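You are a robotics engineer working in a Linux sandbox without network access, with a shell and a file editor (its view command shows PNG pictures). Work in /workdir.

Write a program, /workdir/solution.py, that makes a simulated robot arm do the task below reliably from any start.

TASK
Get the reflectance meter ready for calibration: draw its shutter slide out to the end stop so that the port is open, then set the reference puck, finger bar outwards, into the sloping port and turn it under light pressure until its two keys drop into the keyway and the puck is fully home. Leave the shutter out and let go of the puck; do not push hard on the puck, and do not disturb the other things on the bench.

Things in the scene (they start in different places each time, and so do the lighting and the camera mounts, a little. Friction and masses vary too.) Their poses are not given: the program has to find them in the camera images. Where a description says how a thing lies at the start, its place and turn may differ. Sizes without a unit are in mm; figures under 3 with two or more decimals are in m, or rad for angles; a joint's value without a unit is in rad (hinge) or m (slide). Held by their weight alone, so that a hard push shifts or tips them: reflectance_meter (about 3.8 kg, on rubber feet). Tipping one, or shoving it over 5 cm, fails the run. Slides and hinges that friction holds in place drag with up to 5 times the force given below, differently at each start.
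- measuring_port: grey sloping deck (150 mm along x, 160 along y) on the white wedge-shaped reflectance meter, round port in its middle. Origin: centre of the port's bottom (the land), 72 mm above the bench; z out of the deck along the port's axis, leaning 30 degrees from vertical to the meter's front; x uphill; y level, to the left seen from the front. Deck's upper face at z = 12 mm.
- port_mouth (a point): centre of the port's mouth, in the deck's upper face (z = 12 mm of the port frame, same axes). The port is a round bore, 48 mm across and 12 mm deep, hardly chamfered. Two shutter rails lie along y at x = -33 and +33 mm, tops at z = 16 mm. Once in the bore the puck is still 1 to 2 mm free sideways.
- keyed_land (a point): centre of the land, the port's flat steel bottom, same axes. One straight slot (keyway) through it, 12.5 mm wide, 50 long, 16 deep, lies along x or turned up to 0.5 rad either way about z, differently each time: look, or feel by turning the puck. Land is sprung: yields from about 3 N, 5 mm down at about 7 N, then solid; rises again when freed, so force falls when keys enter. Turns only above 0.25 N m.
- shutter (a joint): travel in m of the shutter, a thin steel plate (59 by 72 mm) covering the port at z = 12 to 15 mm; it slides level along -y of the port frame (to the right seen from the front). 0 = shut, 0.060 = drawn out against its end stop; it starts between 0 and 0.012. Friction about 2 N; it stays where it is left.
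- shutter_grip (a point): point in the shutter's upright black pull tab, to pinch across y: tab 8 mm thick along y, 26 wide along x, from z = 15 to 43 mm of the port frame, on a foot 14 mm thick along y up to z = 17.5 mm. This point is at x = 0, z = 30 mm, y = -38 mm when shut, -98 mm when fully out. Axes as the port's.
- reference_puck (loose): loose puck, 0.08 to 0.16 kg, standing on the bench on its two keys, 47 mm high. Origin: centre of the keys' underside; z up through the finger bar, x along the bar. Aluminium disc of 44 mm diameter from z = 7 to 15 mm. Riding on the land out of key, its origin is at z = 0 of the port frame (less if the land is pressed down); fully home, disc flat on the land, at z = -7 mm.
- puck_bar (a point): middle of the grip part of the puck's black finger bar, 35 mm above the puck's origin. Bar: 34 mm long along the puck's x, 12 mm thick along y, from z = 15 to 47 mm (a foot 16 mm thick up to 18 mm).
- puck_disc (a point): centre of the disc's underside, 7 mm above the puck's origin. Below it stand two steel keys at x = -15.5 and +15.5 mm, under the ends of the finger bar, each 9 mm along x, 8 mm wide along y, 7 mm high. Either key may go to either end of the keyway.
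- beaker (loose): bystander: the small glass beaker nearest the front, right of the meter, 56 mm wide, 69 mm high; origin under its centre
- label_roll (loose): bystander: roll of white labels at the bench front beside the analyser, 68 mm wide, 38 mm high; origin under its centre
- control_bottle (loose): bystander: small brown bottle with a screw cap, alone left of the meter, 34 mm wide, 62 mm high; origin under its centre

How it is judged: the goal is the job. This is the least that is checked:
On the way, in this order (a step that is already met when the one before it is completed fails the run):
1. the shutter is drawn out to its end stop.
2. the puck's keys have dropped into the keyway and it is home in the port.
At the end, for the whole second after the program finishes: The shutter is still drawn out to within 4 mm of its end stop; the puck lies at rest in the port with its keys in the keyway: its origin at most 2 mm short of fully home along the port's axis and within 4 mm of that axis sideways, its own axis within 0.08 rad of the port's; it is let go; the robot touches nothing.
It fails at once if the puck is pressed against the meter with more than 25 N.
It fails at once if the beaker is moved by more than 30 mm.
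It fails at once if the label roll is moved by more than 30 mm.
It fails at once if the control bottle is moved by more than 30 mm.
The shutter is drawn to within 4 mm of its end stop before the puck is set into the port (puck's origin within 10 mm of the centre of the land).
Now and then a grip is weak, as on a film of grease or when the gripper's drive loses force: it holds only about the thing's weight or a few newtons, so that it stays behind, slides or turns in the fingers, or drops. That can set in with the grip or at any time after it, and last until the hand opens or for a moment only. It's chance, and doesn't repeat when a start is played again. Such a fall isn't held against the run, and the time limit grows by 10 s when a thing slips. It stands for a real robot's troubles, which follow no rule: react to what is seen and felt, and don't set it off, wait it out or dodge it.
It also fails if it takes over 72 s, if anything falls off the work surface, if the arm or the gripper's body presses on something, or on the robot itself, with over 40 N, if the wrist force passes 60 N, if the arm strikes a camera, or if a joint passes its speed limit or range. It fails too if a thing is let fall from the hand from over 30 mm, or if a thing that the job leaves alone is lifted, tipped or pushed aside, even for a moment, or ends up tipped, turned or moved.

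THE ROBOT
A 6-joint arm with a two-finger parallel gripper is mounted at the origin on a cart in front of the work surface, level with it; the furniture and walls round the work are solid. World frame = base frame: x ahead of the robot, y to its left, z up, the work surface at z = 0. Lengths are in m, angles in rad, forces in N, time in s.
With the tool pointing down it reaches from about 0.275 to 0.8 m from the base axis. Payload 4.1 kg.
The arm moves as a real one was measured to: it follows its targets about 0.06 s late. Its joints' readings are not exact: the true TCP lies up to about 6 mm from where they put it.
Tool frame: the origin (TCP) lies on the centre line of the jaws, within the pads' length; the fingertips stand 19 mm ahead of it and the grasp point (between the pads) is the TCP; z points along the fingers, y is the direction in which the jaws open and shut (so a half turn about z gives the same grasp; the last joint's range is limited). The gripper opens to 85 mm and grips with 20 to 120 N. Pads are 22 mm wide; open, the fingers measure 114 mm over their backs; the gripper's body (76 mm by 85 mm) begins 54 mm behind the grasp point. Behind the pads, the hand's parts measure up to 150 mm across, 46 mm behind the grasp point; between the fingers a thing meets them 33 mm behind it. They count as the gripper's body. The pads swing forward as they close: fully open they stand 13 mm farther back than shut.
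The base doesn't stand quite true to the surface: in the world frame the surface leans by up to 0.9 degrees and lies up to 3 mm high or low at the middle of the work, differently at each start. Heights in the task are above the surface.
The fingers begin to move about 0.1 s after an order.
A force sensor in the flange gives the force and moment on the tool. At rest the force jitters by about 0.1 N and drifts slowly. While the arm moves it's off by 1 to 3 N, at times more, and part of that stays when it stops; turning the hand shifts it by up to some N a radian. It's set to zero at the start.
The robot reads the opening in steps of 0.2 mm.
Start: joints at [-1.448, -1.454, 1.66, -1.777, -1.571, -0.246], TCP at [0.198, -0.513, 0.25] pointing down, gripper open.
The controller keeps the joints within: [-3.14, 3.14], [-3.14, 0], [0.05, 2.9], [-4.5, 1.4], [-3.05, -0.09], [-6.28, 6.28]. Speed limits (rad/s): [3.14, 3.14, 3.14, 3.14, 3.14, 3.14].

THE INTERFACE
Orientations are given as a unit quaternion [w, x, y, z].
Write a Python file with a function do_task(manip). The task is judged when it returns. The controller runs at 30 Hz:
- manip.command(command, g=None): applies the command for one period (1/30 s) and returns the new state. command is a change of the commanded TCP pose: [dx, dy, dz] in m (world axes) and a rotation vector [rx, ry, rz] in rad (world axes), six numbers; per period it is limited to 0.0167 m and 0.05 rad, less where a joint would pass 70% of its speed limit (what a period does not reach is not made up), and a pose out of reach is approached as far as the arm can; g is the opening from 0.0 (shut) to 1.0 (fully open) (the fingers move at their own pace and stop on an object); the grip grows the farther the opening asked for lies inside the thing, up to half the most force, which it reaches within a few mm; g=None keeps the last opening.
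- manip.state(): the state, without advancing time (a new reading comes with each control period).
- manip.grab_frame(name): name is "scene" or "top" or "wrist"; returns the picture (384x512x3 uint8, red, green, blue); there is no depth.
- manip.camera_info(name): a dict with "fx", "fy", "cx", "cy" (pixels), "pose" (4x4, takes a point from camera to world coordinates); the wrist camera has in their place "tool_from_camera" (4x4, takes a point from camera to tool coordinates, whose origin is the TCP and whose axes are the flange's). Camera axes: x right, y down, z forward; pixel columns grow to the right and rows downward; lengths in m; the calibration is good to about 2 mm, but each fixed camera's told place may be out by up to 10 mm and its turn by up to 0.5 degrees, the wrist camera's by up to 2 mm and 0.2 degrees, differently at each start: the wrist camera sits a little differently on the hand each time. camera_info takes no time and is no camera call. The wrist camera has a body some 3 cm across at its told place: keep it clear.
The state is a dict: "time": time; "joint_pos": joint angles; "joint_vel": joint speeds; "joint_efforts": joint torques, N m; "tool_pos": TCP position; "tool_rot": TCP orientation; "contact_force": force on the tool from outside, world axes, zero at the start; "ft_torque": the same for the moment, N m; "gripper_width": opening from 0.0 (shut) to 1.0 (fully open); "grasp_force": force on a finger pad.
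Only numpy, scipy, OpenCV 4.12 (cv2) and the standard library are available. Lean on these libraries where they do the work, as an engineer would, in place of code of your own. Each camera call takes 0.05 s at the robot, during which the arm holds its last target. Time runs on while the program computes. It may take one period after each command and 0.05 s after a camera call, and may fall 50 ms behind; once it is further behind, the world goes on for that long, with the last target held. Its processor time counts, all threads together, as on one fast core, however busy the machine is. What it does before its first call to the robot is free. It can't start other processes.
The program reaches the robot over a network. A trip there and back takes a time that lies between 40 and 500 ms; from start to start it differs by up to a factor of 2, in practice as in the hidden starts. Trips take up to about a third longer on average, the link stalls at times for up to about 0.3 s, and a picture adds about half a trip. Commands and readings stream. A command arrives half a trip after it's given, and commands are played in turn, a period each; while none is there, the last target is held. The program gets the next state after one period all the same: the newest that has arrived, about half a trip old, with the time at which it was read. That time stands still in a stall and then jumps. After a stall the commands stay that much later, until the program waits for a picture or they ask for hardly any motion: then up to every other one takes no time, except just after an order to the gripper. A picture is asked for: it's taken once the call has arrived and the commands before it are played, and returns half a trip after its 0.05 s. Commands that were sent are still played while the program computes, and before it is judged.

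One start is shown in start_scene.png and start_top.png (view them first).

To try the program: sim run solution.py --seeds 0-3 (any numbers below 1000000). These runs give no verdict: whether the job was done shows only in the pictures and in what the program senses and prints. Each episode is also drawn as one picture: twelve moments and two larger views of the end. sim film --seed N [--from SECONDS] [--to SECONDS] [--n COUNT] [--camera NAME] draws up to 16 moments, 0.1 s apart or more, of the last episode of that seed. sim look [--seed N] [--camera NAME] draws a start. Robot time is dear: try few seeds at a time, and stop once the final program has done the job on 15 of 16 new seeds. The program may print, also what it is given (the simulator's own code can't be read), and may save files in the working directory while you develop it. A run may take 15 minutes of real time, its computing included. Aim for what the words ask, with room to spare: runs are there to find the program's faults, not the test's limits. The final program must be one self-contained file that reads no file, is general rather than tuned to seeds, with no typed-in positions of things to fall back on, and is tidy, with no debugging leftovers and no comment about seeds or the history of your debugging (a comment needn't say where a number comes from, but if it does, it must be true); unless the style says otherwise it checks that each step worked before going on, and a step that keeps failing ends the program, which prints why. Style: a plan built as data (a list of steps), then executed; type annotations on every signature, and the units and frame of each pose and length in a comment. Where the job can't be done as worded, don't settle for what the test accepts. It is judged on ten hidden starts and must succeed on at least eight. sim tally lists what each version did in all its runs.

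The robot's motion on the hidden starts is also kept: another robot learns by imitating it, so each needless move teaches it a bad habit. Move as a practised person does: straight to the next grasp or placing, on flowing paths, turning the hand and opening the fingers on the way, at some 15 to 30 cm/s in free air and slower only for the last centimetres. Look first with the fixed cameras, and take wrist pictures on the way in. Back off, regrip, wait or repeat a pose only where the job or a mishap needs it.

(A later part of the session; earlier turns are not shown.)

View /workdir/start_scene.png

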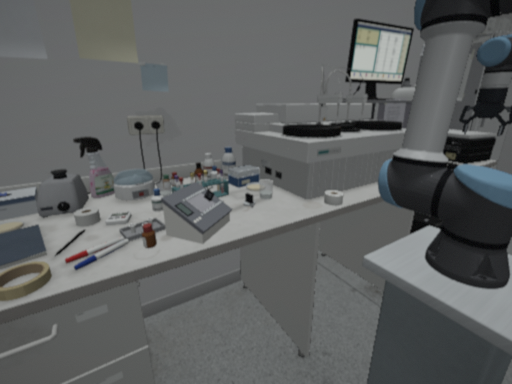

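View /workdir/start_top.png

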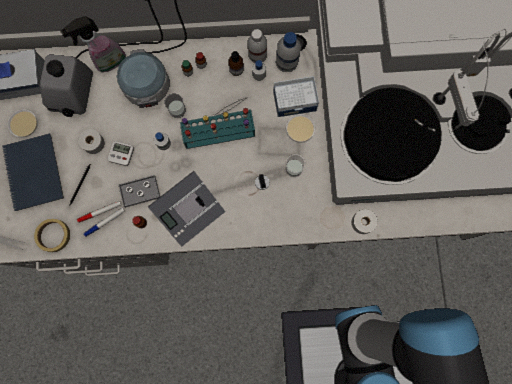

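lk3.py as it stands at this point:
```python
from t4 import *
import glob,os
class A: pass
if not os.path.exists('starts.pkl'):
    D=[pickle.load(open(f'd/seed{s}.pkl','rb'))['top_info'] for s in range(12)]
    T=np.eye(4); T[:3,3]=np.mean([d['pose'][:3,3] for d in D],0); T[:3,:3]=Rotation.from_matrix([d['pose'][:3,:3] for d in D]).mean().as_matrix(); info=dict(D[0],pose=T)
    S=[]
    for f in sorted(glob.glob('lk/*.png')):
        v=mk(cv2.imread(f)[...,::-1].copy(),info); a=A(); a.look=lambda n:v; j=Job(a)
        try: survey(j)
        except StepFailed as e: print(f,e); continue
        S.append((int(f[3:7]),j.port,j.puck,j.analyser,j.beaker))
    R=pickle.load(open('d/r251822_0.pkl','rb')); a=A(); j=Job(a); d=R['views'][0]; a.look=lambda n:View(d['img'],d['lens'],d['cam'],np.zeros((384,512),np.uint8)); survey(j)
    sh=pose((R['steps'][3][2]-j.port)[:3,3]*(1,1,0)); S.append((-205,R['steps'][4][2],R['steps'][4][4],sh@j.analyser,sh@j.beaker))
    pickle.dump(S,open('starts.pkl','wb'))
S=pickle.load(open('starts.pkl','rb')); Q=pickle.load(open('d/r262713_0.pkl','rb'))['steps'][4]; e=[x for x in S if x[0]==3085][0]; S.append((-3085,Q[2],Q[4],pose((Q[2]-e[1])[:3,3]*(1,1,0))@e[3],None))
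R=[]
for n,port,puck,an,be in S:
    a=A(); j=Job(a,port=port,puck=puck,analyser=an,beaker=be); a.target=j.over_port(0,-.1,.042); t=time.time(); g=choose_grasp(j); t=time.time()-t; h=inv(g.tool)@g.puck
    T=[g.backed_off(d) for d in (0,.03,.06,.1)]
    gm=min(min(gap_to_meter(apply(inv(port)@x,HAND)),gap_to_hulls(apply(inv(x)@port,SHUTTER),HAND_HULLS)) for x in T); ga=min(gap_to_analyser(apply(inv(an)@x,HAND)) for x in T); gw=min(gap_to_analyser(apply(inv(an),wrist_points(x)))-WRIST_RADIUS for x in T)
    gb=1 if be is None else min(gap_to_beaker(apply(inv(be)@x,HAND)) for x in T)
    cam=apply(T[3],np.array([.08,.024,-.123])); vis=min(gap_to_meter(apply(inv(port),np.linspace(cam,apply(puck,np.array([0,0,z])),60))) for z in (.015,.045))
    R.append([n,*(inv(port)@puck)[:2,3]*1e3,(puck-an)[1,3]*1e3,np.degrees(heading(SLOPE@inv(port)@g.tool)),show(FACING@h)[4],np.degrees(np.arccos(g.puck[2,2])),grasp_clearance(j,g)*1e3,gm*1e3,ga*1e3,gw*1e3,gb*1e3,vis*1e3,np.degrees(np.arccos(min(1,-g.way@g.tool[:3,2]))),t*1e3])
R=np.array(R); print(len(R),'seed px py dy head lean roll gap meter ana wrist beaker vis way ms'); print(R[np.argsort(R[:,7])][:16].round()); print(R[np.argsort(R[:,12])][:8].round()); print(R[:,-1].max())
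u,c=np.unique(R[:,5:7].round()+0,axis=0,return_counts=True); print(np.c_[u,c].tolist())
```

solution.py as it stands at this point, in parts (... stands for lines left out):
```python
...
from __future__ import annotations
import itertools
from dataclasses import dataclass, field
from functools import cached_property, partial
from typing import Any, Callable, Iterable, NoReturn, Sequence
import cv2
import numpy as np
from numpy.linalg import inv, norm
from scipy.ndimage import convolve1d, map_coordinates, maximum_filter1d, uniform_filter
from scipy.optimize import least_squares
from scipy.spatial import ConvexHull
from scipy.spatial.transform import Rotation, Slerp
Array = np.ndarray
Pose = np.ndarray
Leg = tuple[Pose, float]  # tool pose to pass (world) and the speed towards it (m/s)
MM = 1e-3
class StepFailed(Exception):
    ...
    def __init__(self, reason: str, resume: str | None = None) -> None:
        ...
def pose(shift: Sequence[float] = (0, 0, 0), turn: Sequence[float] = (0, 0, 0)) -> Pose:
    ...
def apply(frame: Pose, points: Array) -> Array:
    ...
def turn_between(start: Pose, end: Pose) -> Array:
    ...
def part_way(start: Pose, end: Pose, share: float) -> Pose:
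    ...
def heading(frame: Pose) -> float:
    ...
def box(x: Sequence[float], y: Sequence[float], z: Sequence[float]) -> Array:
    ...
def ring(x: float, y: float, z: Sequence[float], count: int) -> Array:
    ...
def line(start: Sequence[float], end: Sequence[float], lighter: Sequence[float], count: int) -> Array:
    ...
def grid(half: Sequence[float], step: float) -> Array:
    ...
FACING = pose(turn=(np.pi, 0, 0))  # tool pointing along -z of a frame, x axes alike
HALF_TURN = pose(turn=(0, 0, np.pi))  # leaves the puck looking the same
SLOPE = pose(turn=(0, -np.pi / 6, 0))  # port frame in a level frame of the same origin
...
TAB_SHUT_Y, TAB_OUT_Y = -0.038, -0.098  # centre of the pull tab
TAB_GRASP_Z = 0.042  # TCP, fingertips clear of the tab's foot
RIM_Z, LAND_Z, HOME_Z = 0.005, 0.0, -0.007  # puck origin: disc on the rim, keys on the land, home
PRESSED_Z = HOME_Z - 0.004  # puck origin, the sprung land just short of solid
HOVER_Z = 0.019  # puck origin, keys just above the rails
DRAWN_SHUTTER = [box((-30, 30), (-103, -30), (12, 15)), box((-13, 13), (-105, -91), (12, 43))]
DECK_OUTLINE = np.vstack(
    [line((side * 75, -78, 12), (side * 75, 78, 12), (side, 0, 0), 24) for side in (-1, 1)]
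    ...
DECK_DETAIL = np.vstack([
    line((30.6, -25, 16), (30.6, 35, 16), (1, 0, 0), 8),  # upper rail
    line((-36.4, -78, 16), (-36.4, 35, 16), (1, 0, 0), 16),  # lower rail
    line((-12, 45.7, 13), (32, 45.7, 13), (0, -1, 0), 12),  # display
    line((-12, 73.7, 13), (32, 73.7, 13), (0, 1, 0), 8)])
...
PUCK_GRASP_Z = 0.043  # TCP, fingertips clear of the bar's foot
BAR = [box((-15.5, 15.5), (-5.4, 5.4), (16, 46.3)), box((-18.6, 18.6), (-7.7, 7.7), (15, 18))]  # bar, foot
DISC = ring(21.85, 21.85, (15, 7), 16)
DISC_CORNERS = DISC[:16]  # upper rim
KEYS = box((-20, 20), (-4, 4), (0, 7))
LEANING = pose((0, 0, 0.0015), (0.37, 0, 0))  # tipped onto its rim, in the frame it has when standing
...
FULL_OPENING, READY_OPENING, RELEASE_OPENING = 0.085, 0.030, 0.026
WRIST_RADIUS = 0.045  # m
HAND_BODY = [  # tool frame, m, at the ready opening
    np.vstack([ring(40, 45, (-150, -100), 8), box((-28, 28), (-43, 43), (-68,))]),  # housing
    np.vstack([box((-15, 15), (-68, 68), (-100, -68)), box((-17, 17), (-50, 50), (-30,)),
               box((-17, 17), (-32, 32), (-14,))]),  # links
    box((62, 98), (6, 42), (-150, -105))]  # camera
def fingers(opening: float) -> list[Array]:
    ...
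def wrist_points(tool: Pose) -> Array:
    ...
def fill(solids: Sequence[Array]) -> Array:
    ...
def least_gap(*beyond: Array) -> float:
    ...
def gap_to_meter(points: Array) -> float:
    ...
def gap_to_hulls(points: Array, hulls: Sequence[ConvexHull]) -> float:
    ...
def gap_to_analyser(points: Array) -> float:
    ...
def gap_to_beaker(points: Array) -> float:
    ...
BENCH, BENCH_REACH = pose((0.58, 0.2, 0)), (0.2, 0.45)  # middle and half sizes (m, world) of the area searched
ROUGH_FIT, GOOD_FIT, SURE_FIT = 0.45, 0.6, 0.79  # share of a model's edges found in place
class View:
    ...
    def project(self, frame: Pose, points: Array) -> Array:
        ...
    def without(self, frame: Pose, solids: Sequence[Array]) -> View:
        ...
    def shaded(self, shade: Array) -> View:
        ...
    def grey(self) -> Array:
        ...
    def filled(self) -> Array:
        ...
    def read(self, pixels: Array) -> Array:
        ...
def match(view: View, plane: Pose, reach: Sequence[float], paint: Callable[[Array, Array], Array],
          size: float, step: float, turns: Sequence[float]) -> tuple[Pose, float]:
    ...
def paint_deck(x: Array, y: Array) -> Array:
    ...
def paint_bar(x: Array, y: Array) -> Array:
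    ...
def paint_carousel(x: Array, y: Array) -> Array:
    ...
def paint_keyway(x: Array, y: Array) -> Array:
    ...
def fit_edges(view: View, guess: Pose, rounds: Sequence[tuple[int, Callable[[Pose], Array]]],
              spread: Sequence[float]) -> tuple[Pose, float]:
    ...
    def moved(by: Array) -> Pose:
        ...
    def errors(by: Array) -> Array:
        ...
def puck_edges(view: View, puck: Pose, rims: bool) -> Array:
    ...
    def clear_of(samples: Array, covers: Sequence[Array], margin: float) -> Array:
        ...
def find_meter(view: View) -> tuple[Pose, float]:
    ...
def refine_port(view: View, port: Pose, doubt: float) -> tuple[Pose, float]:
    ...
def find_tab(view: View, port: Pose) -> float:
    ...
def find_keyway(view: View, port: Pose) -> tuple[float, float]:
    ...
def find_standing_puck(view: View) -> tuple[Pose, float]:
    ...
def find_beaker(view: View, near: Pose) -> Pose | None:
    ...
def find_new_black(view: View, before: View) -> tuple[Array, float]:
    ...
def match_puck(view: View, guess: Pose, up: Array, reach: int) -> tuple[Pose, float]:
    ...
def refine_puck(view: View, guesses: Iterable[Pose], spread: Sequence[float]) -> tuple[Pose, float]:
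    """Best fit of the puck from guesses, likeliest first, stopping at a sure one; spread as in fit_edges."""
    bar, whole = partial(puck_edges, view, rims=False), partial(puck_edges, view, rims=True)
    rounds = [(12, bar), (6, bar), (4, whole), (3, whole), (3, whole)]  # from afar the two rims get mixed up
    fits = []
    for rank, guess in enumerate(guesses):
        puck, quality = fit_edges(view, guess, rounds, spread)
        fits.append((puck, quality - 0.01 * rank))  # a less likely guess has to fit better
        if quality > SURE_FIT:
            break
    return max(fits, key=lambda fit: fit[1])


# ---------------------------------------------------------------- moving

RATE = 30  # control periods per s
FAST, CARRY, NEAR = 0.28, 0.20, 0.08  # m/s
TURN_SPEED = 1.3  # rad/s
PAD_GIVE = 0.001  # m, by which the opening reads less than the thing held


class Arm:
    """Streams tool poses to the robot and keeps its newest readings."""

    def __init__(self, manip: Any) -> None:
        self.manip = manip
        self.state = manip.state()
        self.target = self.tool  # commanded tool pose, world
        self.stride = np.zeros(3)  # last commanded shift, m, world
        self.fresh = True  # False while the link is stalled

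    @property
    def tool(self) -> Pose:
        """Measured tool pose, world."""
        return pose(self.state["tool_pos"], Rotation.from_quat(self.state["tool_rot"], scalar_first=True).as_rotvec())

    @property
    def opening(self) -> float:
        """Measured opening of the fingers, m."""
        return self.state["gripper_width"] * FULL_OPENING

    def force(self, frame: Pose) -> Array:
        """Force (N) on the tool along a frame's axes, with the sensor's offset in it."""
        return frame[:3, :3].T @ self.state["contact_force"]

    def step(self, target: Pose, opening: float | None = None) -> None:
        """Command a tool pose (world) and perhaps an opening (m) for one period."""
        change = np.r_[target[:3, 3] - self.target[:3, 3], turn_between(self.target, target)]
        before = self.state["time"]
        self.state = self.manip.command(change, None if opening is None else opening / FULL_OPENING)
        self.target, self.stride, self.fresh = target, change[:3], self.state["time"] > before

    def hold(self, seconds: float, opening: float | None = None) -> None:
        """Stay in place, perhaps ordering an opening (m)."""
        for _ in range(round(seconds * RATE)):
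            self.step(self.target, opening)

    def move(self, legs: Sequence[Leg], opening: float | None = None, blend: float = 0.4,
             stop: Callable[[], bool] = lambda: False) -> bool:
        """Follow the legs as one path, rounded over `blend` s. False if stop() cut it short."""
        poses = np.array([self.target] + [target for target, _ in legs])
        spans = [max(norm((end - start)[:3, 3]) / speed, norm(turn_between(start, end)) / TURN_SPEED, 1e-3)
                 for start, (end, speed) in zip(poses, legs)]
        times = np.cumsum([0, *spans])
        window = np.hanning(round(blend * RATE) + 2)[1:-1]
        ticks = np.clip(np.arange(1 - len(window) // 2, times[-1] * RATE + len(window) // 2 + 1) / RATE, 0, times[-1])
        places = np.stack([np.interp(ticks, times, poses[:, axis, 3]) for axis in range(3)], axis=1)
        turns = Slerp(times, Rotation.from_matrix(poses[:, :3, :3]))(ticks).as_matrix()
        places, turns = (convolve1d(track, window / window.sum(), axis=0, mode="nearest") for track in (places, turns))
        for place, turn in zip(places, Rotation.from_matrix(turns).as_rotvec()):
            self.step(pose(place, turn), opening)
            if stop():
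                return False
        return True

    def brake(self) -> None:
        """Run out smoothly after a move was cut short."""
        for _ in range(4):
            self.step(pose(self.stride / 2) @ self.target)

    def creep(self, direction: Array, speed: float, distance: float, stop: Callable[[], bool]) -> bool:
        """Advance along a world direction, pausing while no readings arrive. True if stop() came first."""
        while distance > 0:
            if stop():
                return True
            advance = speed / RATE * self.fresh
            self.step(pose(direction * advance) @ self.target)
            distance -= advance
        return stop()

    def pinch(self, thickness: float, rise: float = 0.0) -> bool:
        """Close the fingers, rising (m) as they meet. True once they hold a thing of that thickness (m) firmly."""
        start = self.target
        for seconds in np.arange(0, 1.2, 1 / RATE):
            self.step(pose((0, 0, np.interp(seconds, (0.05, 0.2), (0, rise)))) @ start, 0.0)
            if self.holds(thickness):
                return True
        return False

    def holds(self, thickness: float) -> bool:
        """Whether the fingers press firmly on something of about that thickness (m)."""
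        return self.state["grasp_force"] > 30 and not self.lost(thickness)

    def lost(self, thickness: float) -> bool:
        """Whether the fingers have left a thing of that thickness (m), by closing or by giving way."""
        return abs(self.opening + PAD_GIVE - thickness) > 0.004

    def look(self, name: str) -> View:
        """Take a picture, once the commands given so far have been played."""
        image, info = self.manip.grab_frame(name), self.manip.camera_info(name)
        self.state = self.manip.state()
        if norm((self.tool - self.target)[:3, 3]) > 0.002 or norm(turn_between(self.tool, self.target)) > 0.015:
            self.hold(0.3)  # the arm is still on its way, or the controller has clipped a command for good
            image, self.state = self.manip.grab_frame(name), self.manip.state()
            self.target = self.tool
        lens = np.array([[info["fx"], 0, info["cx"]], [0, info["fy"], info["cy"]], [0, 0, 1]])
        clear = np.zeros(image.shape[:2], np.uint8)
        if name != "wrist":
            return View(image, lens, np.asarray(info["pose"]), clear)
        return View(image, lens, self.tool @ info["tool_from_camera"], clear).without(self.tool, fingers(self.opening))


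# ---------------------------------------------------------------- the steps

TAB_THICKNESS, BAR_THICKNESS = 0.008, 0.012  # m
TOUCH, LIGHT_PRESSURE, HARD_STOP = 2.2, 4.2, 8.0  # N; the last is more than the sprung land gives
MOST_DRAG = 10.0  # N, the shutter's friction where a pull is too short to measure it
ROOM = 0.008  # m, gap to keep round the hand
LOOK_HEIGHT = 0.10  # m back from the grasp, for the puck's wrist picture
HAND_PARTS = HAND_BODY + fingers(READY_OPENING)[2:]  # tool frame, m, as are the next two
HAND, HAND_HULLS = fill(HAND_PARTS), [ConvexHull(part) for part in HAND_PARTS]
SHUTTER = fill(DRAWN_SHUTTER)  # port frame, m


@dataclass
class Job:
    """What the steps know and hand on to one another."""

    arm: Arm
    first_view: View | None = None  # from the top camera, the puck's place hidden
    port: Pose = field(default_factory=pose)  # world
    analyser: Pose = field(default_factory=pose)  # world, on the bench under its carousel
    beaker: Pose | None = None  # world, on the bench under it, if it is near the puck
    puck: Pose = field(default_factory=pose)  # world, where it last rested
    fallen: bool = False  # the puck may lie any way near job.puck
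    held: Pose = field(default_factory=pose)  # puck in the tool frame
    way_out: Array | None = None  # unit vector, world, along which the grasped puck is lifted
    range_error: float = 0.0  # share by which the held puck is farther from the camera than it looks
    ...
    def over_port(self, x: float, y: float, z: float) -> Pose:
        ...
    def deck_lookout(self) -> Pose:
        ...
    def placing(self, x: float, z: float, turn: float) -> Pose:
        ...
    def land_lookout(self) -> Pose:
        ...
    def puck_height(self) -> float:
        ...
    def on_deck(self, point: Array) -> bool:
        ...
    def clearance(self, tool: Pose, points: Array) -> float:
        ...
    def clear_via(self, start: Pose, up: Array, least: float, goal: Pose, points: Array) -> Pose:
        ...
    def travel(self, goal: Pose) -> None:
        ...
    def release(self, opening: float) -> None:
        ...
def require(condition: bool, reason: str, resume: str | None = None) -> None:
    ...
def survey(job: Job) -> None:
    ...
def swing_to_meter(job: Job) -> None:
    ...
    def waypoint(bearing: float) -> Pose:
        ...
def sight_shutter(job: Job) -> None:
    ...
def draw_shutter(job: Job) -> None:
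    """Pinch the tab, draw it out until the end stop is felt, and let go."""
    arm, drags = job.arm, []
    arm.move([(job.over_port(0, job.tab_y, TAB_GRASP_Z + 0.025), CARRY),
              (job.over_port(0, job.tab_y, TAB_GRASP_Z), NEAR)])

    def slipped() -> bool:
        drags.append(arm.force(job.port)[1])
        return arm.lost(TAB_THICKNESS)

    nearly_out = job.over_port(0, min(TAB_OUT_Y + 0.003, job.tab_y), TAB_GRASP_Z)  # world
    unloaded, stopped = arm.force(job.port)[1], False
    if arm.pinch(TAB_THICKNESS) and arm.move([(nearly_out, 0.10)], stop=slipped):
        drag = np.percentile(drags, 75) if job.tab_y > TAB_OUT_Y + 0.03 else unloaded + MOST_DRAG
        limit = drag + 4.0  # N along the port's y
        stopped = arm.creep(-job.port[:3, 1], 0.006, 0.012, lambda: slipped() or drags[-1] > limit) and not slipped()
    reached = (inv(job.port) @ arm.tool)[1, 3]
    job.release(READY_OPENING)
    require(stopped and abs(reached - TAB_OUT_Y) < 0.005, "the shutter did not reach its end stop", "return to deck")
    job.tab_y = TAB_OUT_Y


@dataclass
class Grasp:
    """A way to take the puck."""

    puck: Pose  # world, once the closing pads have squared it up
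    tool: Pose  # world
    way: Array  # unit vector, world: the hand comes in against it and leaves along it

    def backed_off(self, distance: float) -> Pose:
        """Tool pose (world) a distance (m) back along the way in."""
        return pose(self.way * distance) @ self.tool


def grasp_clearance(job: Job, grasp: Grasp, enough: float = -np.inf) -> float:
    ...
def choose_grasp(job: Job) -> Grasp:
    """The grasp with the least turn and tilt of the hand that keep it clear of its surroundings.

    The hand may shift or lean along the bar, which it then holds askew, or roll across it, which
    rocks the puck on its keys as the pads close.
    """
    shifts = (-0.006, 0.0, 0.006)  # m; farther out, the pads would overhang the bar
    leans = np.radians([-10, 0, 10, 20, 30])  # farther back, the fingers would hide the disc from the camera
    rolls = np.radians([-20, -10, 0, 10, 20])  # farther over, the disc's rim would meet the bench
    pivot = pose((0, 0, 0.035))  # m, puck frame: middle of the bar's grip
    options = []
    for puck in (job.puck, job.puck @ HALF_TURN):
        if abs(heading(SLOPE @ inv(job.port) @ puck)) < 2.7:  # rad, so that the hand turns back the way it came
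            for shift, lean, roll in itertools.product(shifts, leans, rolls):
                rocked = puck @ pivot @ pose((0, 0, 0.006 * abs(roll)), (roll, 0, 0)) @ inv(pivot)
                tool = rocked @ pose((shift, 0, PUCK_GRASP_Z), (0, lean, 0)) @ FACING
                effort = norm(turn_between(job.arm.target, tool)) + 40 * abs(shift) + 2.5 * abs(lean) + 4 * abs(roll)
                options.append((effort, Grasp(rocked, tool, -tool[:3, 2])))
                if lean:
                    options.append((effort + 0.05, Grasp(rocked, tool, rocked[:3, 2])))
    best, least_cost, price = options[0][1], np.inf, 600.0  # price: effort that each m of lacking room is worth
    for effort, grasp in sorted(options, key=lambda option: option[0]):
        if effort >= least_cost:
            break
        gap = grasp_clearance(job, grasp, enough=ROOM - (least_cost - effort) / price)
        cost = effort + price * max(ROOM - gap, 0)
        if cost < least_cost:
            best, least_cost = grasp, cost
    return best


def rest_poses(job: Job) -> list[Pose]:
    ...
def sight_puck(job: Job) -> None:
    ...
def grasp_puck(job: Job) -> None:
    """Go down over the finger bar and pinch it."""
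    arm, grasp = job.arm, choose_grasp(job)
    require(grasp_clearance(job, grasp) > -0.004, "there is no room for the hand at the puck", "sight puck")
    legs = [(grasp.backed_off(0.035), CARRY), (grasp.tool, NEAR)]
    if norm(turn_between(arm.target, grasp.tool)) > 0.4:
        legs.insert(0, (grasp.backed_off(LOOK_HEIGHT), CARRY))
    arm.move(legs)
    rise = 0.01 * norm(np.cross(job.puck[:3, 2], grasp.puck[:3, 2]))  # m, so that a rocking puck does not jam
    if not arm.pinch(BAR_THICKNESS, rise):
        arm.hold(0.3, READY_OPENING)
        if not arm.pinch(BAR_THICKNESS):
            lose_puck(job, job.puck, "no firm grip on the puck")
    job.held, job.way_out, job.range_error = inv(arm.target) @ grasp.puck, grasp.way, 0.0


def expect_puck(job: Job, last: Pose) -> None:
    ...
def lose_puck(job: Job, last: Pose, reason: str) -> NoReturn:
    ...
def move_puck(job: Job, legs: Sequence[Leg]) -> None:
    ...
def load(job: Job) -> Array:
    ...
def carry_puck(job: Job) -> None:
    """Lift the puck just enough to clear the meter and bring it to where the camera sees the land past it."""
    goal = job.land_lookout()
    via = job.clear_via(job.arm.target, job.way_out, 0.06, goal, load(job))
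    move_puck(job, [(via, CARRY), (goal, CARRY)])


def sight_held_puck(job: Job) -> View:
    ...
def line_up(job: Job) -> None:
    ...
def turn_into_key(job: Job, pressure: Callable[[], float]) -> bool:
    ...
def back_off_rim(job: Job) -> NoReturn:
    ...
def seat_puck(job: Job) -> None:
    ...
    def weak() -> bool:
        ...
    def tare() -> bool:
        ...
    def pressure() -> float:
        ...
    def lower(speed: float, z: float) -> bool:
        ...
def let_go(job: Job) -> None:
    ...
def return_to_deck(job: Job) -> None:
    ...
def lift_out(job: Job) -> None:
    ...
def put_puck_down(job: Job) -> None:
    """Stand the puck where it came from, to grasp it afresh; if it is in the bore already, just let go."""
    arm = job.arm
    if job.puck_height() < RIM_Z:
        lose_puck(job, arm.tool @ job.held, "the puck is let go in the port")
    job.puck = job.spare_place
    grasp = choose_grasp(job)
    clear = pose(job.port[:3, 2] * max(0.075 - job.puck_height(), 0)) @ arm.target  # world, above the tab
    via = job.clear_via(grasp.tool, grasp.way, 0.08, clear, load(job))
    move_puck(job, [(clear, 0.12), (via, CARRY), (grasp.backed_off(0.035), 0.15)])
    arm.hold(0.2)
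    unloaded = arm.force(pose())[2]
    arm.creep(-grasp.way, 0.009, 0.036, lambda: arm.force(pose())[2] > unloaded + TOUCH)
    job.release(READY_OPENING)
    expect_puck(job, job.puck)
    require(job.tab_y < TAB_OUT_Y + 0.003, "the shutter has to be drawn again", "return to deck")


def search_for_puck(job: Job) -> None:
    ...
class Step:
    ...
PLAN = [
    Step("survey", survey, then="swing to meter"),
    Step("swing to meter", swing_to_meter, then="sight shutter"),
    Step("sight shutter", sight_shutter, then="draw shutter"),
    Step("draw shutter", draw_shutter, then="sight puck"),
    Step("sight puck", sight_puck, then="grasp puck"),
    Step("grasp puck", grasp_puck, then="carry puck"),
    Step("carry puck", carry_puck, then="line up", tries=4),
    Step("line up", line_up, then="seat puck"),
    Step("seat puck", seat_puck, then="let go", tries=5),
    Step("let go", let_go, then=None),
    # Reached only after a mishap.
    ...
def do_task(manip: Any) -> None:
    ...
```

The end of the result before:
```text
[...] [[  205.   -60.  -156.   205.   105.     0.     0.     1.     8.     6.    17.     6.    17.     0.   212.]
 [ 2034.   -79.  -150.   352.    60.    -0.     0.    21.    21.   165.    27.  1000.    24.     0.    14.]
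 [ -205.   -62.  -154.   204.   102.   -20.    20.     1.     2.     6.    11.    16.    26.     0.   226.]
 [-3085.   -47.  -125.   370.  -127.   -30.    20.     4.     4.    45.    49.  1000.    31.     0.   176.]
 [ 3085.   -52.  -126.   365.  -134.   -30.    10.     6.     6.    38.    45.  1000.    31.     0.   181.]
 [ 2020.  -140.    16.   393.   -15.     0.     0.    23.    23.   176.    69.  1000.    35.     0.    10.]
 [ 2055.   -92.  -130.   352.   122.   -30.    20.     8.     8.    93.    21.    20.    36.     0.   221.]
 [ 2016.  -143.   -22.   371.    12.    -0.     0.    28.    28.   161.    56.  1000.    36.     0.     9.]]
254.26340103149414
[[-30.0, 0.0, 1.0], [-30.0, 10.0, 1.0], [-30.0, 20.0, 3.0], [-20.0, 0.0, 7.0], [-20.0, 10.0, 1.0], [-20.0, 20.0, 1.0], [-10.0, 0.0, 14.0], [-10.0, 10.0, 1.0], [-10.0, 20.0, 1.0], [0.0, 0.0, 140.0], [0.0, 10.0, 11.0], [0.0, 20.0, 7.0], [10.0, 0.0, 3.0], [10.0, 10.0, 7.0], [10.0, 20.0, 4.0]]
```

```bash
cd /workdir && echo "print(R[R[:,13]>1].round())" >> lk3.py && python lk3.py | tail -8
```

```text
 [-3085.   -47.  -125.   370.  -127.   -30.    20.     4.     4.    45.    49.  1000.    31.     0.   172.]
 [ 3085.   -52.  -126.   365.  -134.   -30.    10.     6.     6.    38.    45.  1000.    31.     0.   182.]
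 [ 2020.  -140.    16.   393.   -15.     0.     0.    23.    23.   176.    69.  1000.    35.     0.     9.]
 [ 2055.   -92.  -130.   352.   122.   -30.    20.     8.     8.    93.    21.    20.    36.     0.   225.]
 [ 2016.  -143.   -22.   371.    12.    -0.     0.    28.    28.   161.    56.  1000.    36.     0.     9.]]
252.9151439666748
[[-30.0, 0.0, 1.0], [-30.0, 10.0, 1.0], [-30.0, 20.0, 3.0], [-20.0, 0.0, 7.0], [-20.0, 10.0, 1.0], [-20.0, 20.0, 1.0], [-10.0, 0.0, 14.0], [-10.0, 10.0, 1.0], [-10.0, 20.0, 1.0], [0.0, 0.0, 140.0], [0.0, 10.0, 11.0], [0.0, 20.0, 7.0], [10.0, 0.0, 3.0], [10.0, 10.0, 7.0], [10.0, 20.0, 4.0]]
[]
```

```bash
cd /workdir && python - <<'E'
s=open('solution.py').read()
def rep(a,b):
    global s
    assert s.count(a)==1,a
    s=s.replace(a,b)
rep('''    way_out: Array | None = None  # unit vector, world, along which the grasped puck is lifted
''','')
rep('''    way: Array  # unit vector, world: the hand comes in against it and leaves along it
''','')
rep("pose(self.way * distance) @ self.tool","self.tool @ pose((0, 0, -distance))")
rep("back along the way in.","back along the fingers.")
rep('''                options.append((effort, Grasp(rocked, tool, -tool[:3, 2])))
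                if lean:
                    options.append((effort + 0.05, Grasp(rocked, tool, rocked[:3, 2])))
''','''                options.append((effort, Grasp(rocked, tool)))
''')
rep("    job.held, job.way_out, job.range_error = inv(arm.target) @ grasp.puck, grasp.way, 0.0","    job.held, job.range_error = inv(arm.target) @ grasp.puck, 0.0")
rep("job.way_out, 0.06","-job.arm.target[:3, 2], 0.06")
rep("grasp.tool, grasp.way, 0.08","grasp.tool, -grasp.tool[:3, 2], 0.08")
rep("arm.creep(-grasp.way,","arm.creep(grasp.tool[:3, 2],")
open('solution.py','w').write(s)
E
sed -i 's/-g.way@g.tool\[:3,2\]/1/' lk3.py; awk 'length>120' solution.py; cat solution.py wrap.txt > dev.py; sim run dev.py --seeds 205,3085,2004,2048 | grep -vE 'printed|survey|swing|shutter  ' | cut -c1-200
```

```text
seed 205: ran (23.07 s, 0.46 s of it while the program computed)
  peaks (forces smoothed over 0.04 s; joint_speed as a share of its limit): {'wrist_N': 15.65, 'joint_speed': 0.53}
      8.2 sight puck      q[0.92] dF [2.  1.4 1.6] puck [563.4 115.4  -0.1   0.   -0.1 135. ] in port [ -62.2 -154.3  -50.    28.7   19.8  105.7]
     11.3 grasp puck      q[] dF [1.8 0.8 2.3] 
     13.0 carry puck      q[] dF [1.7 1.7 3.8] 
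     15.6 line up         q[0.92, 1.0] dF [1.2 0.8 1.4] held [  6.9   1.  -41.8   0.   -9.4  -0.1] key -0.32 puck [ -0.4   0.   20.3   0.    0.1 -18.2]
     16.7 seat puck       q[0.98, 0.86] dF [0.8 0.8 3.3] held [  6.6   1.1 -42.    0.   -8.9  -0.3] key -0.32 puck [ -0.    0.   -7.3  -0.    0.  -18.3]
    Seen: puck at [-3.1  0.1 -6.6] mm in the port frame, shutter drawn 60.0 mm.
     20.2 let go          q[0.94] dF [0.7 1.2 6.3] puck [522.7 266.9  66.7  11.2 -28.4   8.4] in port [ -3.1   0.1  -6.6   0.2  -0.4 -17.9]
    Done: the shutter is out and the puck is home.
    rec r251822_2
seed 3085: ran (23.77 s, 1.4 s of it while the program computed)
  peaks (forces smoothed over 0.04 s; joint_speed as a share of its limit): {'wrist_N': 13.58, 'joint_speed': 0.38}
      7.7 sight puck      q[0.91] dF [2.  1.6 1.5] puck [544.4 279.3   0.5  -0.1  -0.1  74.2] in port [ -47.2 -124.5  -57.1   11.3   28.5   40.8]
     10.7 grasp puck      q[] dF [1.1 1.1 4.4] 
     12.5 carry puck      q[] dF [1.8 2.4 2.8] 
     15.4 line up         q[0.47, 0.37, 0.31, 0.29, 0.31, 0.97] dF [1.5 1.2 0.9] held [ 17.3   0.1 -41.8  -0.  -30.2  -0. ] key -0.40 puck [ -0.3  -0.2  19.3  -0.    0.  -22.9]
     17.0 seat puck       q[0.43, 0.39, 0.42, 0.31, 0.31, 0.99] dF [0.8 0.7 3.2] held [ 17.4   0.  -41.2   0.  -29.9  -0.2] key -0.40 puck [ -0.1   0.   -7.6  -0.    0.  -22.9]
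    Seen: puck at [-1.7 -0.6 -6.4] mm in the port frame, shutter drawn 60.0 mm.
     20.9 let go          q[0.76, 0.77, 0.77, 0.77, 0.77, 0.76] dF [1.8 1.2 3.7] puck [489.  392.5  67.3  13.6 -27.5   9.9] in port [ -1.7  -0.6  -6.4  -0.3  -0.6 -22.2]
    Done: the shutter is out and the puck is home.
    rec r262713_1
seed 2004: ran (22.75 s, 0.96 s of it while the program computed)
  peaks (forces smoothed over 0.04 s; joint_speed as a share of its limit): {'wrist_N': 17.06, 'joint_speed': 0.48}
      8.1 sight puck      q[0.92] dF [2.3 4.2 2.9] puck [549.9  90.5  -1.4   0.    0.2 151.8] in port [-140.8 -145.5   -5.1   30.3   18.7  112.9]
     10.9 grasp puck      q[] dF [5.2 1.4 5.1] 
     12.7 carry puck      q[] dF [2.1 4.3 2.9] 
     15.1 line up         q[0.78, 0.78, 0.83, 0.97] dF [0.8 0.7 1.1] held [ 24.4   1.6 -42.   -0.  -30.1   0.1] key 0.20 puck [-0.2  0.1 19.2  0.   0.  11.4]
     16.2 seat puck       q[0.46, 0.47, 0.39, 0.38, 0.36, 0.8] dF [0.5 0.7 2.6] held [ 24.3   1.5 -41.9  -0.1 -29.9   0.3] key 0.20 puck [-0.1  0.  -7.9  0.   0.  11.5]
    Seen: puck at [-1.7  0.3 -6.6] mm in the port frame, shutter drawn 59.0 mm.
     20.1 let go          q[0.84] dF [1.1 0.9 4.4] puck [561.8 279.   66.1   6.4 -30.5  49.1] in port [-1.7  0.3 -6.6  0.1 -0.5 14. ]
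    Done: the shutter is out and the puck is home.
    rec r267709_2
seed 2048: ran (19.18 s, 0.21 s of it while the program computed)
  peaks (forces smoothed over 0.04 s; joint_speed as a share of its limit): {'wrist_N': 15.12, 'joint_speed': 0.37}
      7.8 sight puck      q[0.81] dF [1.7 0.9 2. ] puck [577.5 192.9  -0.6   0.2  -0.    6.9] in port [-110.3 -124.1  -18.6   -8.9   29.3  -34.3]
      9.2 grasp puck      q[] dF [1.7 1.  1.8] 
     10.9 carry puck      q[] dF [2.8 2.2 4.8] 
     12.2 line up         q[0.94, 0.94] dF [1.9 1.2 1.1] held [  5.9   0.4 -45.4  -0.    0.6   0. ] key 0.42 puck [-0.3  0.1 19.1  0.   0.  24. ]
     13.2 seat puck       q[0.98, 0.85] dF [0.9 0.5 3.2] held [  6.    0.4 -45.2  -0.    0.7   0. ] key 0.42 puck [-0.2  0.  -7.   0.   0.  24.1]
    Seen: puck at [-1.8 -0.1 -6.1] mm in the port frame, shutter drawn 59.5 mm.
     16.6 let go          q[0.9] dF [1.9 1.2 3.4] puck [560.1 343.5  64.7   5.2 -32.5  64.6] in port [-1.8 -0.1 -6.1  0.1 -0.7 24.3]
    Done: the shutter is out and the puck is home.
    rec r276338_0
seed 205 drawn, picture: /workdir/pics/film_102_205.png
seed 2004 drawn, picture: /workdir/pics/film_102_2004.png
seed 2048 drawn, picture: /workdir/pics/film_102_2048.png
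seed 3085 drawn, picture: /workdir/pics/film_102_3085.png
4 run
```

```bash
cd /workdir && python -m pyflakes solution.py; python - <<'E'
import ast,re
src=open('solution.py').read(); t=ast.parse(src)
for n in ast.walk(t):
    if isinstance(n,ast.FunctionDef):
        if n.returns is None or any(a.annotation is None and a.arg!='self' for a in n.args.args): print('untyped',n.name)
names={n.id for n in ast.walk(t) if isinstance(n,ast.Name) and isinstance(n.ctx,ast.Store) and n.id.isupper()}|{n.name for n in ast.walk(t) if isinstance(n,(ast.FunctionDef,ast.ClassDef))}
print([n for n in names if len(re.findall(r'\b'+n+r'\b',src))<2])
E
diff v14.py solution.py | grep '^>' 
```

```text
['do_task']
> from scipy.spatial import ConvexHull
> def ring(x: float, y: float, z: Sequence[float], count: int) -> Array:
>     """Corners (m) round ellipses with half axes x and y at heights z, all given in mm."""
>     angles = np.arange(count) * 2 * np.pi / count
>     return np.array([(x * np.cos(angle), y * np.sin(angle), level) for level in z for angle in angles]) * MM
> 
> 
> DISC = ring(21.85, 21.85, (15, 7), 16)
> DISC_CORNERS = DISC[:16]  # upper rim
>     np.vstack([ring(40, 45, (-150, -100), 8), box((-28, 28), (-43, 43), (-68,))]),  # housing
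> def gap_to_hulls(points: Array, hulls: Sequence[ConvexHull]) -> float:
>     """Least gap (m, negative inside) from points (m) to the faces of convex hulls in the same frame."""
>     return min(float((hull.equations[:, :3] @ points.T + hull.equations[:, 3:]).max(axis=0).min()) for hull in hulls)
> 
> 
> ROUGH_FIT, GOOD_FIT, SURE_FIT = 0.45, 0.6, 0.79  # share of a model's edges found in place
> LOOK_HEIGHT = 0.10  # m back from the grasp, for the puck's wrist picture
> HAND_PARTS = HAND_BODY + fingers(READY_OPENING)[2:]  # tool frame, m, as are the next two
> HAND, HAND_HULLS = fill(HAND_PARTS), [ConvexHull(part) for part in HAND_PARTS]
> SHUTTER = fill(DRAWN_SHUTTER)  # port frame, m
>                    gap_to_hulls(apply(inv(tool) @ self.port, SHUTTER), HAND_HULLS),  # thin: it fits between points
>         via = self.clear_via(start, -start[:3, 2], 0.045 if self.just_let_go else 0.0, goal, HAND)
>     require(quality > ROUGH_FIT, "the meter is not to be seen")
>         way = (apply(inv(job.analyser) @ part_way(waypoint(leave), goal, share), HAND)
>         """Tool pose (world) a distance (m) back along the fingers."""
>         return self.tool @ pose((0, 0, -distance))
> def grasp_clearance(job: Job, grasp: Grasp, enough: float = -np.inf) -> float:
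>     """Least gap (m) round the hand and puck at a grasp and on its way, or the first one under `enough` (m)."""
>     points = np.vstack([HAND, apply(inv(grasp.tool) @ grasp.puck, DISC)])
>     gap = job.clearance(grasp.tool, HAND)
>     for distance in np.linspace(0.12, 0.03, 7):
>         if gap < enough:
>             break
>         gap = min(gap, job.clearance(grasp.backed_off(distance), points))
>     return gap
>     The hand may shift or lean along the bar, which it then holds askew, or roll across it, which
>     rocks the puck on its keys as the pads close.
>     shifts = (-0.006, 0.0, 0.006)  # m; farther out, the pads would overhang the bar
>             for shift, lean, roll in itertools.product(shifts, leans, rolls):
>                 tool = rocked @ pose((shift, 0, PUCK_GRASP_Z), (0, lean, 0)) @ FACING
>                 effort = norm(turn_between(job.arm.target, tool)) + 40 * abs(shift) + 2.5 * abs(lean) + 4 * abs(roll)
>     best, least_cost, price = options[0][1], np.inf, 600.0  # price: effort that each m of lacking room is worth
>         gap = grasp_clearance(job, grasp, enough=ROOM - (least_cost - effort) / price)
>         cost = effort + price * max(ROOM - gap, 0)
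>     via = job.clear_via(job.arm.target, -job.arm.target[:3, 2], 0.06, goal, load(job))
>     sunk = seat[2, 3] < LAND_Z - 0.003  # a puck is either home or riding on the land
>     require(sunk and norm(seat[:2, 3]) < 0.004 and norm(seat[:2, 2]) < 0.08, "the puck is not home", "grasp puck")
>     via = job.clear_via(grasp.tool, -grasp.tool[:3, 2], 0.08, clear, load(job))
>     arm.creep(grasp.tool[:3, 2], 0.009, 0.036, lambda: arm.force(pose())[2] > unloaded + TOUCH)
```

```bash
cd /workdir && md5sum solution.py && sim run solution.py --seeds 300-303 | grep -v printed
```

```text
7bf64fd00ed94a662ecdf5a39903ee75  solution.py
seed 300: ran (19.67 s, 0.15 s of it while the program computed)
  peaks (forces smoothed over 0.04 s; joint_speed as a share of its limit): {'wrist_N': 14.2, 'joint_speed': 0.54}
    Seen: puck at [-1.8 -0.9 -5.4] mm in the port frame, shutter drawn 59.5 mm.
    Done: the shutter is out and the puck is home.
seed 301: ran (20.6 s, 0.59 s of it while the program computed)
  peaks (forces smoothed over 0.04 s; joint_speed as a share of its limit): {'wrist_N': 15.7, 'joint_speed': 0.46}
    Seen: puck at [-1.5 -0.7 -4.9] mm in the port frame, shutter drawn 59.5 mm.
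    Done: the shutter is out and the puck is home.
seed 302: ran (20.67 s, 0.15 s of it while the program computed)
  peaks (forces smoothed over 0.04 s; joint_speed as a share of its limit): {'wrist_N': 14.95, 'joint_speed': 0.49}
    Seen: puck at [-2.2 -0.1 -6.1] mm in the port frame, shutter drawn 60.0 mm.
    Done: the shutter is out and the puck is home.
seed 303: ran (19.97 s, 0.08 s of it while the program computed)
  peaks (forces smoothed over 0.04 s; joint_speed as a share of its limit): {'wrist_N': 16.92, 'joint_speed': 0.46}
    Seen: puck at [-2.1 -0.5 -6.2] mm in the port frame, shutter drawn 60.5 mm.
    Done: the shutter is out and the puck is home.
seed 300 drawn, picture: /workdir/pics/film_106_300.png
seed 301 drawn, picture: /workdir/pics/film_106_301.png
seed 302 drawn, picture: /workdir/pics/film_106_302.png
seed 303 drawn, picture: /workdir/pics/film_106_303.png
4 run
```

View /workdir/pics/film_106_301.png

```bash
cd /workdir && sim run solution.py --seeds 304-307 | grep -v printed
```

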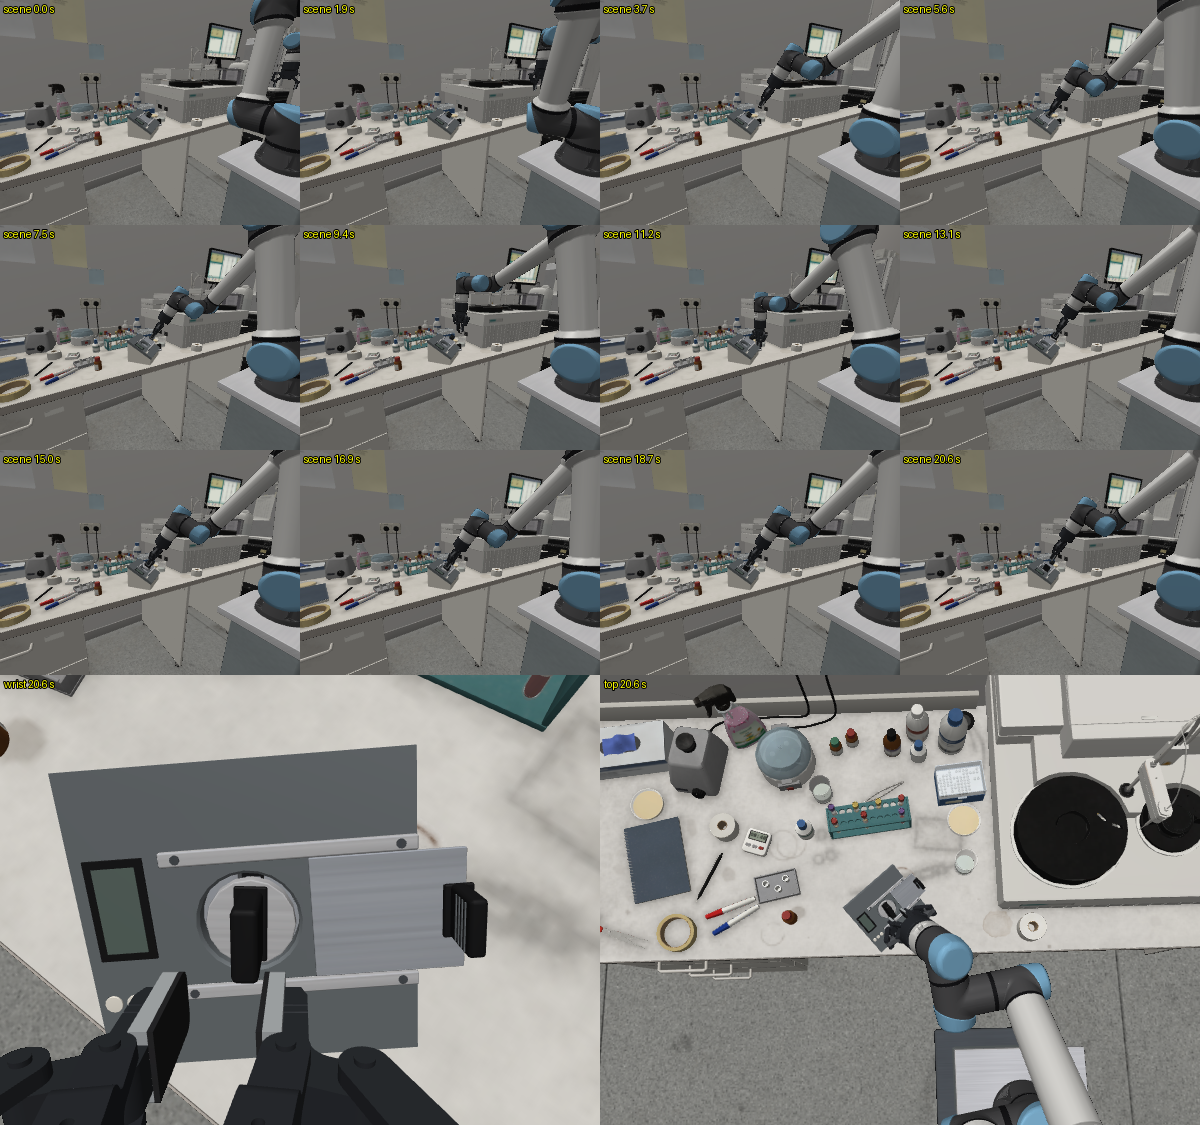

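```text
seed 304: ran (22.22 s, 0.39 s of it while the program computed)
  peaks (forces smoothed over 0.04 s; joint_speed as a share of its limit): {'wrist_N': 16.09, 'joint_speed': 0.67}
    Seen: puck at [-2.7 -0.8 -6.5] mm in the port frame, shutter drawn 60.0 mm.
    Done: the shutter is out and the puck is home.
seed 305: ran (20.01 s, 0.16 s of it while the program computed)
  peaks (forces smoothed over 0.04 s; joint_speed as a share of its limit): {'wrist_N': 16.86, 'joint_speed': 0.41}
    Seen: puck at [-2.2 -0.5 -6.3] mm in the port frame, shutter drawn 59.5 mm.
    Done: the shutter is out and the puck is home.
seed 306: ran (20.81 s, 0.23 s of it while the program computed)
  peaks (forces smoothed over 0.04 s; joint_speed as a share of its limit): {'wrist_N': 15.86, 'joint_speed': 0.51}
    Seen: puck at [-2.7 -0.1 -6.5] mm in the port frame, shutter drawn 60.0 mm.
    Done: the shutter is out and the puck is home.
seed 307: ran (19.78 s, 0.17 s of it while the program computed)
  peaks (forces smoothed over 0.04 s; joint_speed as a share of its limit): {'wrist_N': 15.63, 'joint_speed': 0.39}
    Seen: puck at [-2.3 -0.4 -6.1] mm in the port frame, shutter drawn 59.5 mm.
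    Done: the shutter is out and the puck is home.
seed 304 drawn, picture: /workdir/pics/film_110_304.png
seed 305 drawn, picture: /workdir/pics/film_110_305.png
seed 306 drawn, picture: /workdir/pics/film_110_306.png
seed 307 drawn, picture: /workdir/pics/film_110_307.png
4 run
```

```bash
cd /workdir && sim run solution.py --seeds 308-311 | grep -v printed
```

```text
seed 308: ran (19.81 s, 0.14 s of it while the program computed)
  peaks (forces smoothed over 0.04 s; joint_speed as a share of its limit): {'wrist_N': 16.21, 'joint_speed': 0.41}
    Seen: puck at [-2.  -0.7 -6.7] mm in the port frame, shutter drawn 59.5 mm.
    Done: the shutter is out and the puck is home.
seed 309: ran (21.17 s, 0.14 s of it while the program computed)
  peaks (forces smoothed over 0.04 s; joint_speed as a share of its limit): {'wrist_N': 16.16, 'joint_speed': 0.5}
    Seen: puck at [-2.6 -0.7 -6.1] mm in the port frame, shutter drawn 59.5 mm.
    Done: the shutter is out and the puck is home.
seed 310: ran (20.67 s, 0.28 s of it while the program computed)
  peaks (forces smoothed over 0.04 s; joint_speed as a share of its limit): {'wrist_N': 15.99, 'joint_speed': 0.56}
    Seen: puck at [-1.7 -0.  -6.4] mm in the port frame, shutter drawn 59.5 mm.
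    Done: the shutter is out and the puck is home.
seed 311: ran (19.87 s, 0.1 s of it while the program computed)
  peaks (forces smoothed over 0.04 s; joint_speed as a share of its limit): {'wrist_N': 15.76, 'joint_speed': 0.43}
    Seen: puck at [-2.2 -0.5 -6.3] mm in the port frame, shutter drawn 60.0 mm.
    Done: the shutter is out and the puck is home.
seed 308 drawn, picture: /workdir/pics/film_114_308.png
seed 309 drawn, picture: /workdir/pics/film_114_309.png
seed 310 drawn, picture: /workdir/pics/film_114_310.png
seed 311 drawn, picture: /workdir/pics/film_114_311.png
4 run
```

```bash
cd /workdir && sim run solution.py --seeds 312-315 | grep -v printed; md5sum solution.py; sim tally | tail -12; python - <<'E'
import cv2,glob,numpy as np
ims=[]
for s in range(300,316):
    im=cv2.imread(sorted(glob.glob(f'pics/film_*_{s}.png'))[-1])[675:,:600]; im=cv2.resize(im,(400,300),interpolation=cv2.INTER_AREA); cv2.putText(im,str(s),(340,20),0,.7,(0,0,255),2); ims.append(im)
cv2.imwrite('o.png',np.vstack([np.hstack(ims[i:i+4]) for i in range(0,16,4)]))
E
```

View /workdir/o.png

```text
seed 312: ran (20.0 s, 0.15 s of it while the program computed)
  peaks (forces smoothed over 0.04 s; joint_speed as a share of its limit): {'wrist_N': 14.49, 'joint_speed': 0.45}
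    Seen: puck at [-2.2 -0.4 -6.1] mm in the port frame, shutter drawn 59.5 mm.
    Done: the shutter is out and the puck is home.
seed 313: ran (19.23 s, 0.1 s of it while the program computed)
  peaks (forces smoothed over 0.04 s; joint_speed as a share of its limit): {'wrist_N': 12.95, 'joint_speed': 0.44}
    Seen: puck at [-2.3 -0.6 -6.2] mm in the port frame, shutter drawn 59.5 mm.
    Done: the shutter is out and the puck is home.
seed 314: ran (19.94 s, 0.23 s of it while the program computed)
  peaks (forces smoothed over 0.04 s; joint_speed as a share of its limit): {'wrist_N': 15.14, 'joint_speed': 0.39}
    Seen: puck at [-1.9 -0.7 -5.7] mm in the port frame, shutter drawn 60.0 mm.
    Done: the shutter is out and the puck is home.
seed 315: ran (21.25 s, 0.21 s of it while the program computed)
  peaks (forces smoothed over 0.04 s; joint_speed as a share of its limit): {'wrist_N': 16.69, 'joint_speed': 0.67}
    Seen: puck at [-2.8 -0.6 -5.5] mm in the port frame, shutter drawn 58.5 mm.
    Done: the shutter is out and the puck is home.
seed 312 drawn, picture: /workdir/pics/film_118_312.png
seed 313 drawn, picture: /workdir/pics/film_118_313.png
seed 314 drawn, picture: /workdir/pics/film_118_314.png
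seed 315 drawn, picture: /workdir/pics/film_118_315.png
4 run
7bf64fd00ed94a662ecdf5a39903ee75  solution.py
version 10, dev.py: 4 runs, on seeds 2,7-8,10; peak wrist force 60 N, highest fall 758 mm, largest shift of a thing to be left alone 0 mm
version 11, dev.py: 4 runs, on seeds 0,3-4,10; peak wrist force 19 N, highest fall 27 mm, largest shift of a thing to be left alone 0 mm
version 12, solution.py: 4 runs, on seeds 100-103; peak wrist force 41 N, highest fall 0 mm, largest shift of a thing to be left alone 0 mm
version 13, dev.py: 4 runs, on seeds 2023,2040,2042,2078; peak wrist force 20 N, highest fall 0 mm, largest shift of a thing to be left alone 0 mm
version 14, dev.py: 3 runs, on seeds 2004,2055,2078; peak wrist force 18 N, highest fall 2 mm, largest shift of a thing to be left alone 0 mm
version 15, dev.py: 4 runs, on seeds 3,11,2004,2055; peak wrist force 26 N, highest fall 0 mm, largest shift of a thing to be left alone 0 mm
version 16, dev.py: 2 runs, on seeds 6,2055; peak wrist force 15 N, highest fall 0 mm, largest shift of a thing to be left alone 0 mm
version 17, solution.py: 8 runs, on seeds 200-207; peak wrist force 17 N, highest fall 1 mm, largest shift of a thing to be left alone 0 mm
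version 18, dev.py: 2 runs, on seeds 205-206; peak wrist force 20 N, highest fall 0 mm, largest shift of a thing to be left alone 0 mm
version 19, dev.py: 3 runs, on seeds 205,3039,3085; peak wrist force 61 N, highest fall 0 mm, largest shift of a thing to be left alone 0 mm
version 20, dev.py: 4 runs, on seeds 205,2004,2048,3085; peak wrist force 17 N, highest fall 0 mm, largest shift of a thing to be left alone 0 mm
version 21, solution.py as it stands: 16 runs, on seeds 300-315; peak wrist force 17 N, highest fall 0 mm, largest shift of a thing to be left alone 0 mm
```

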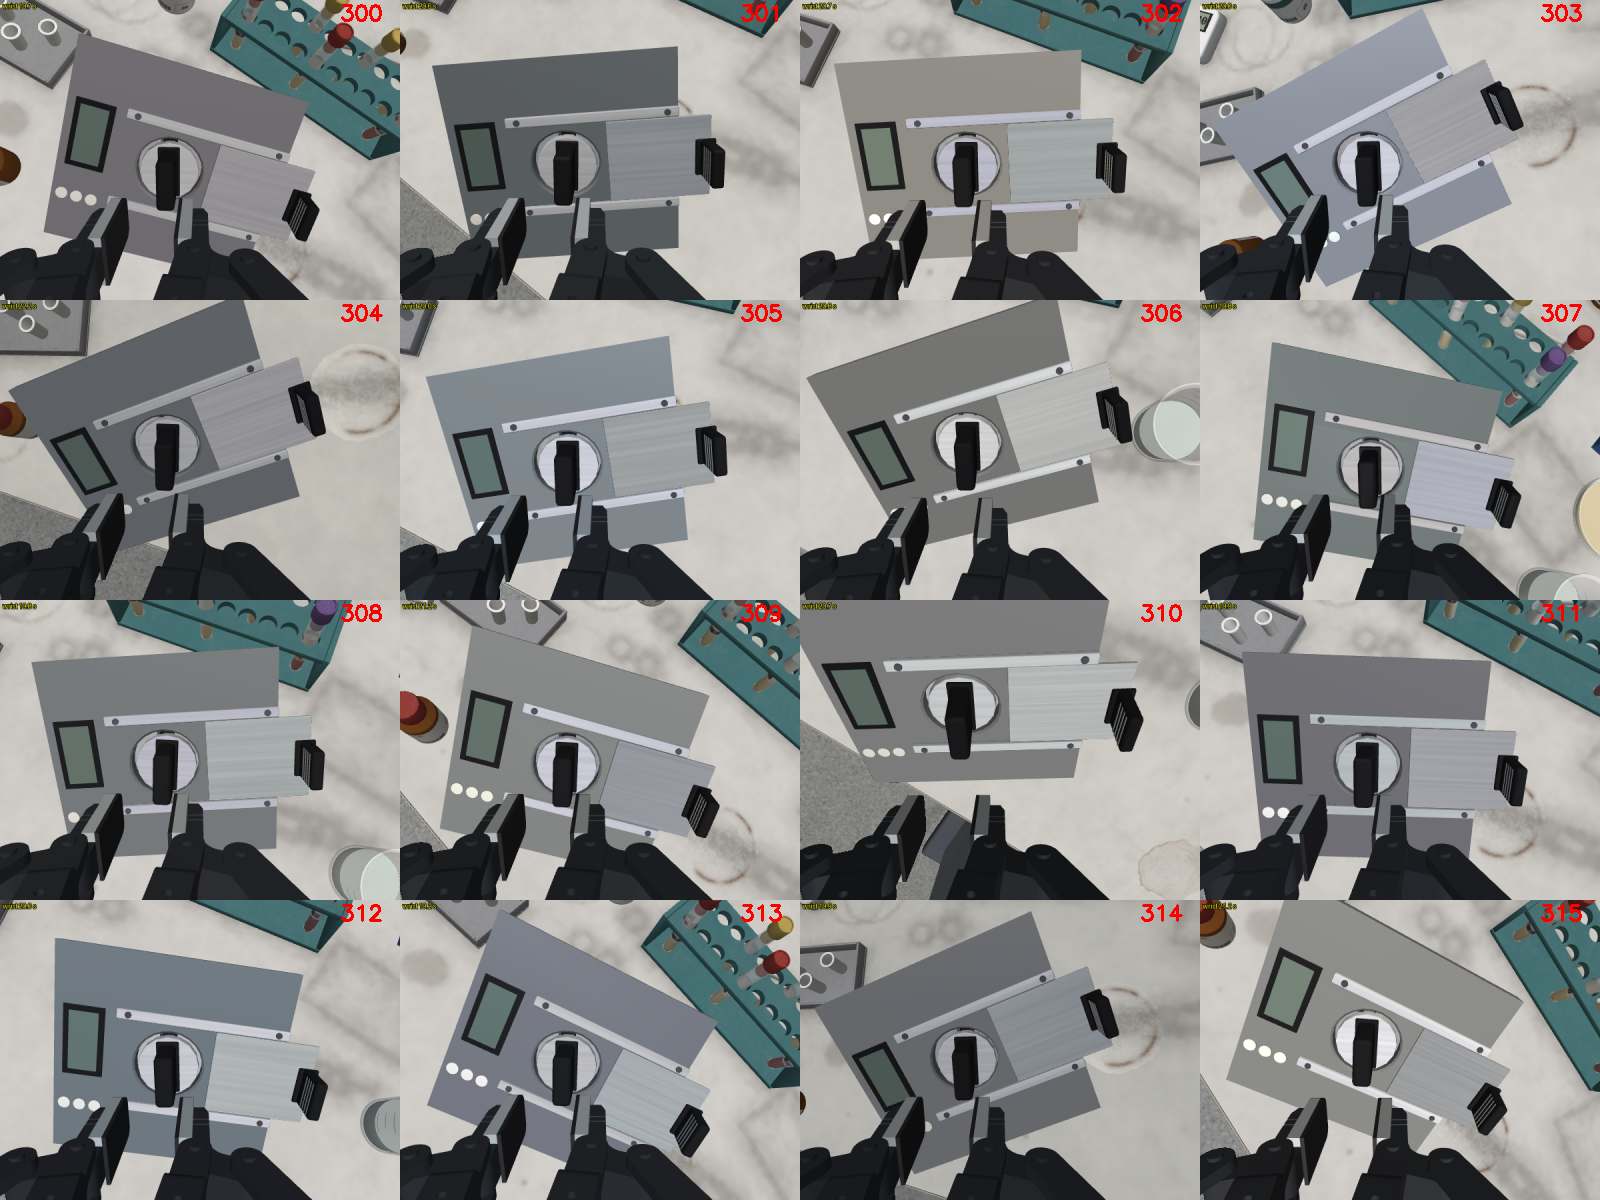

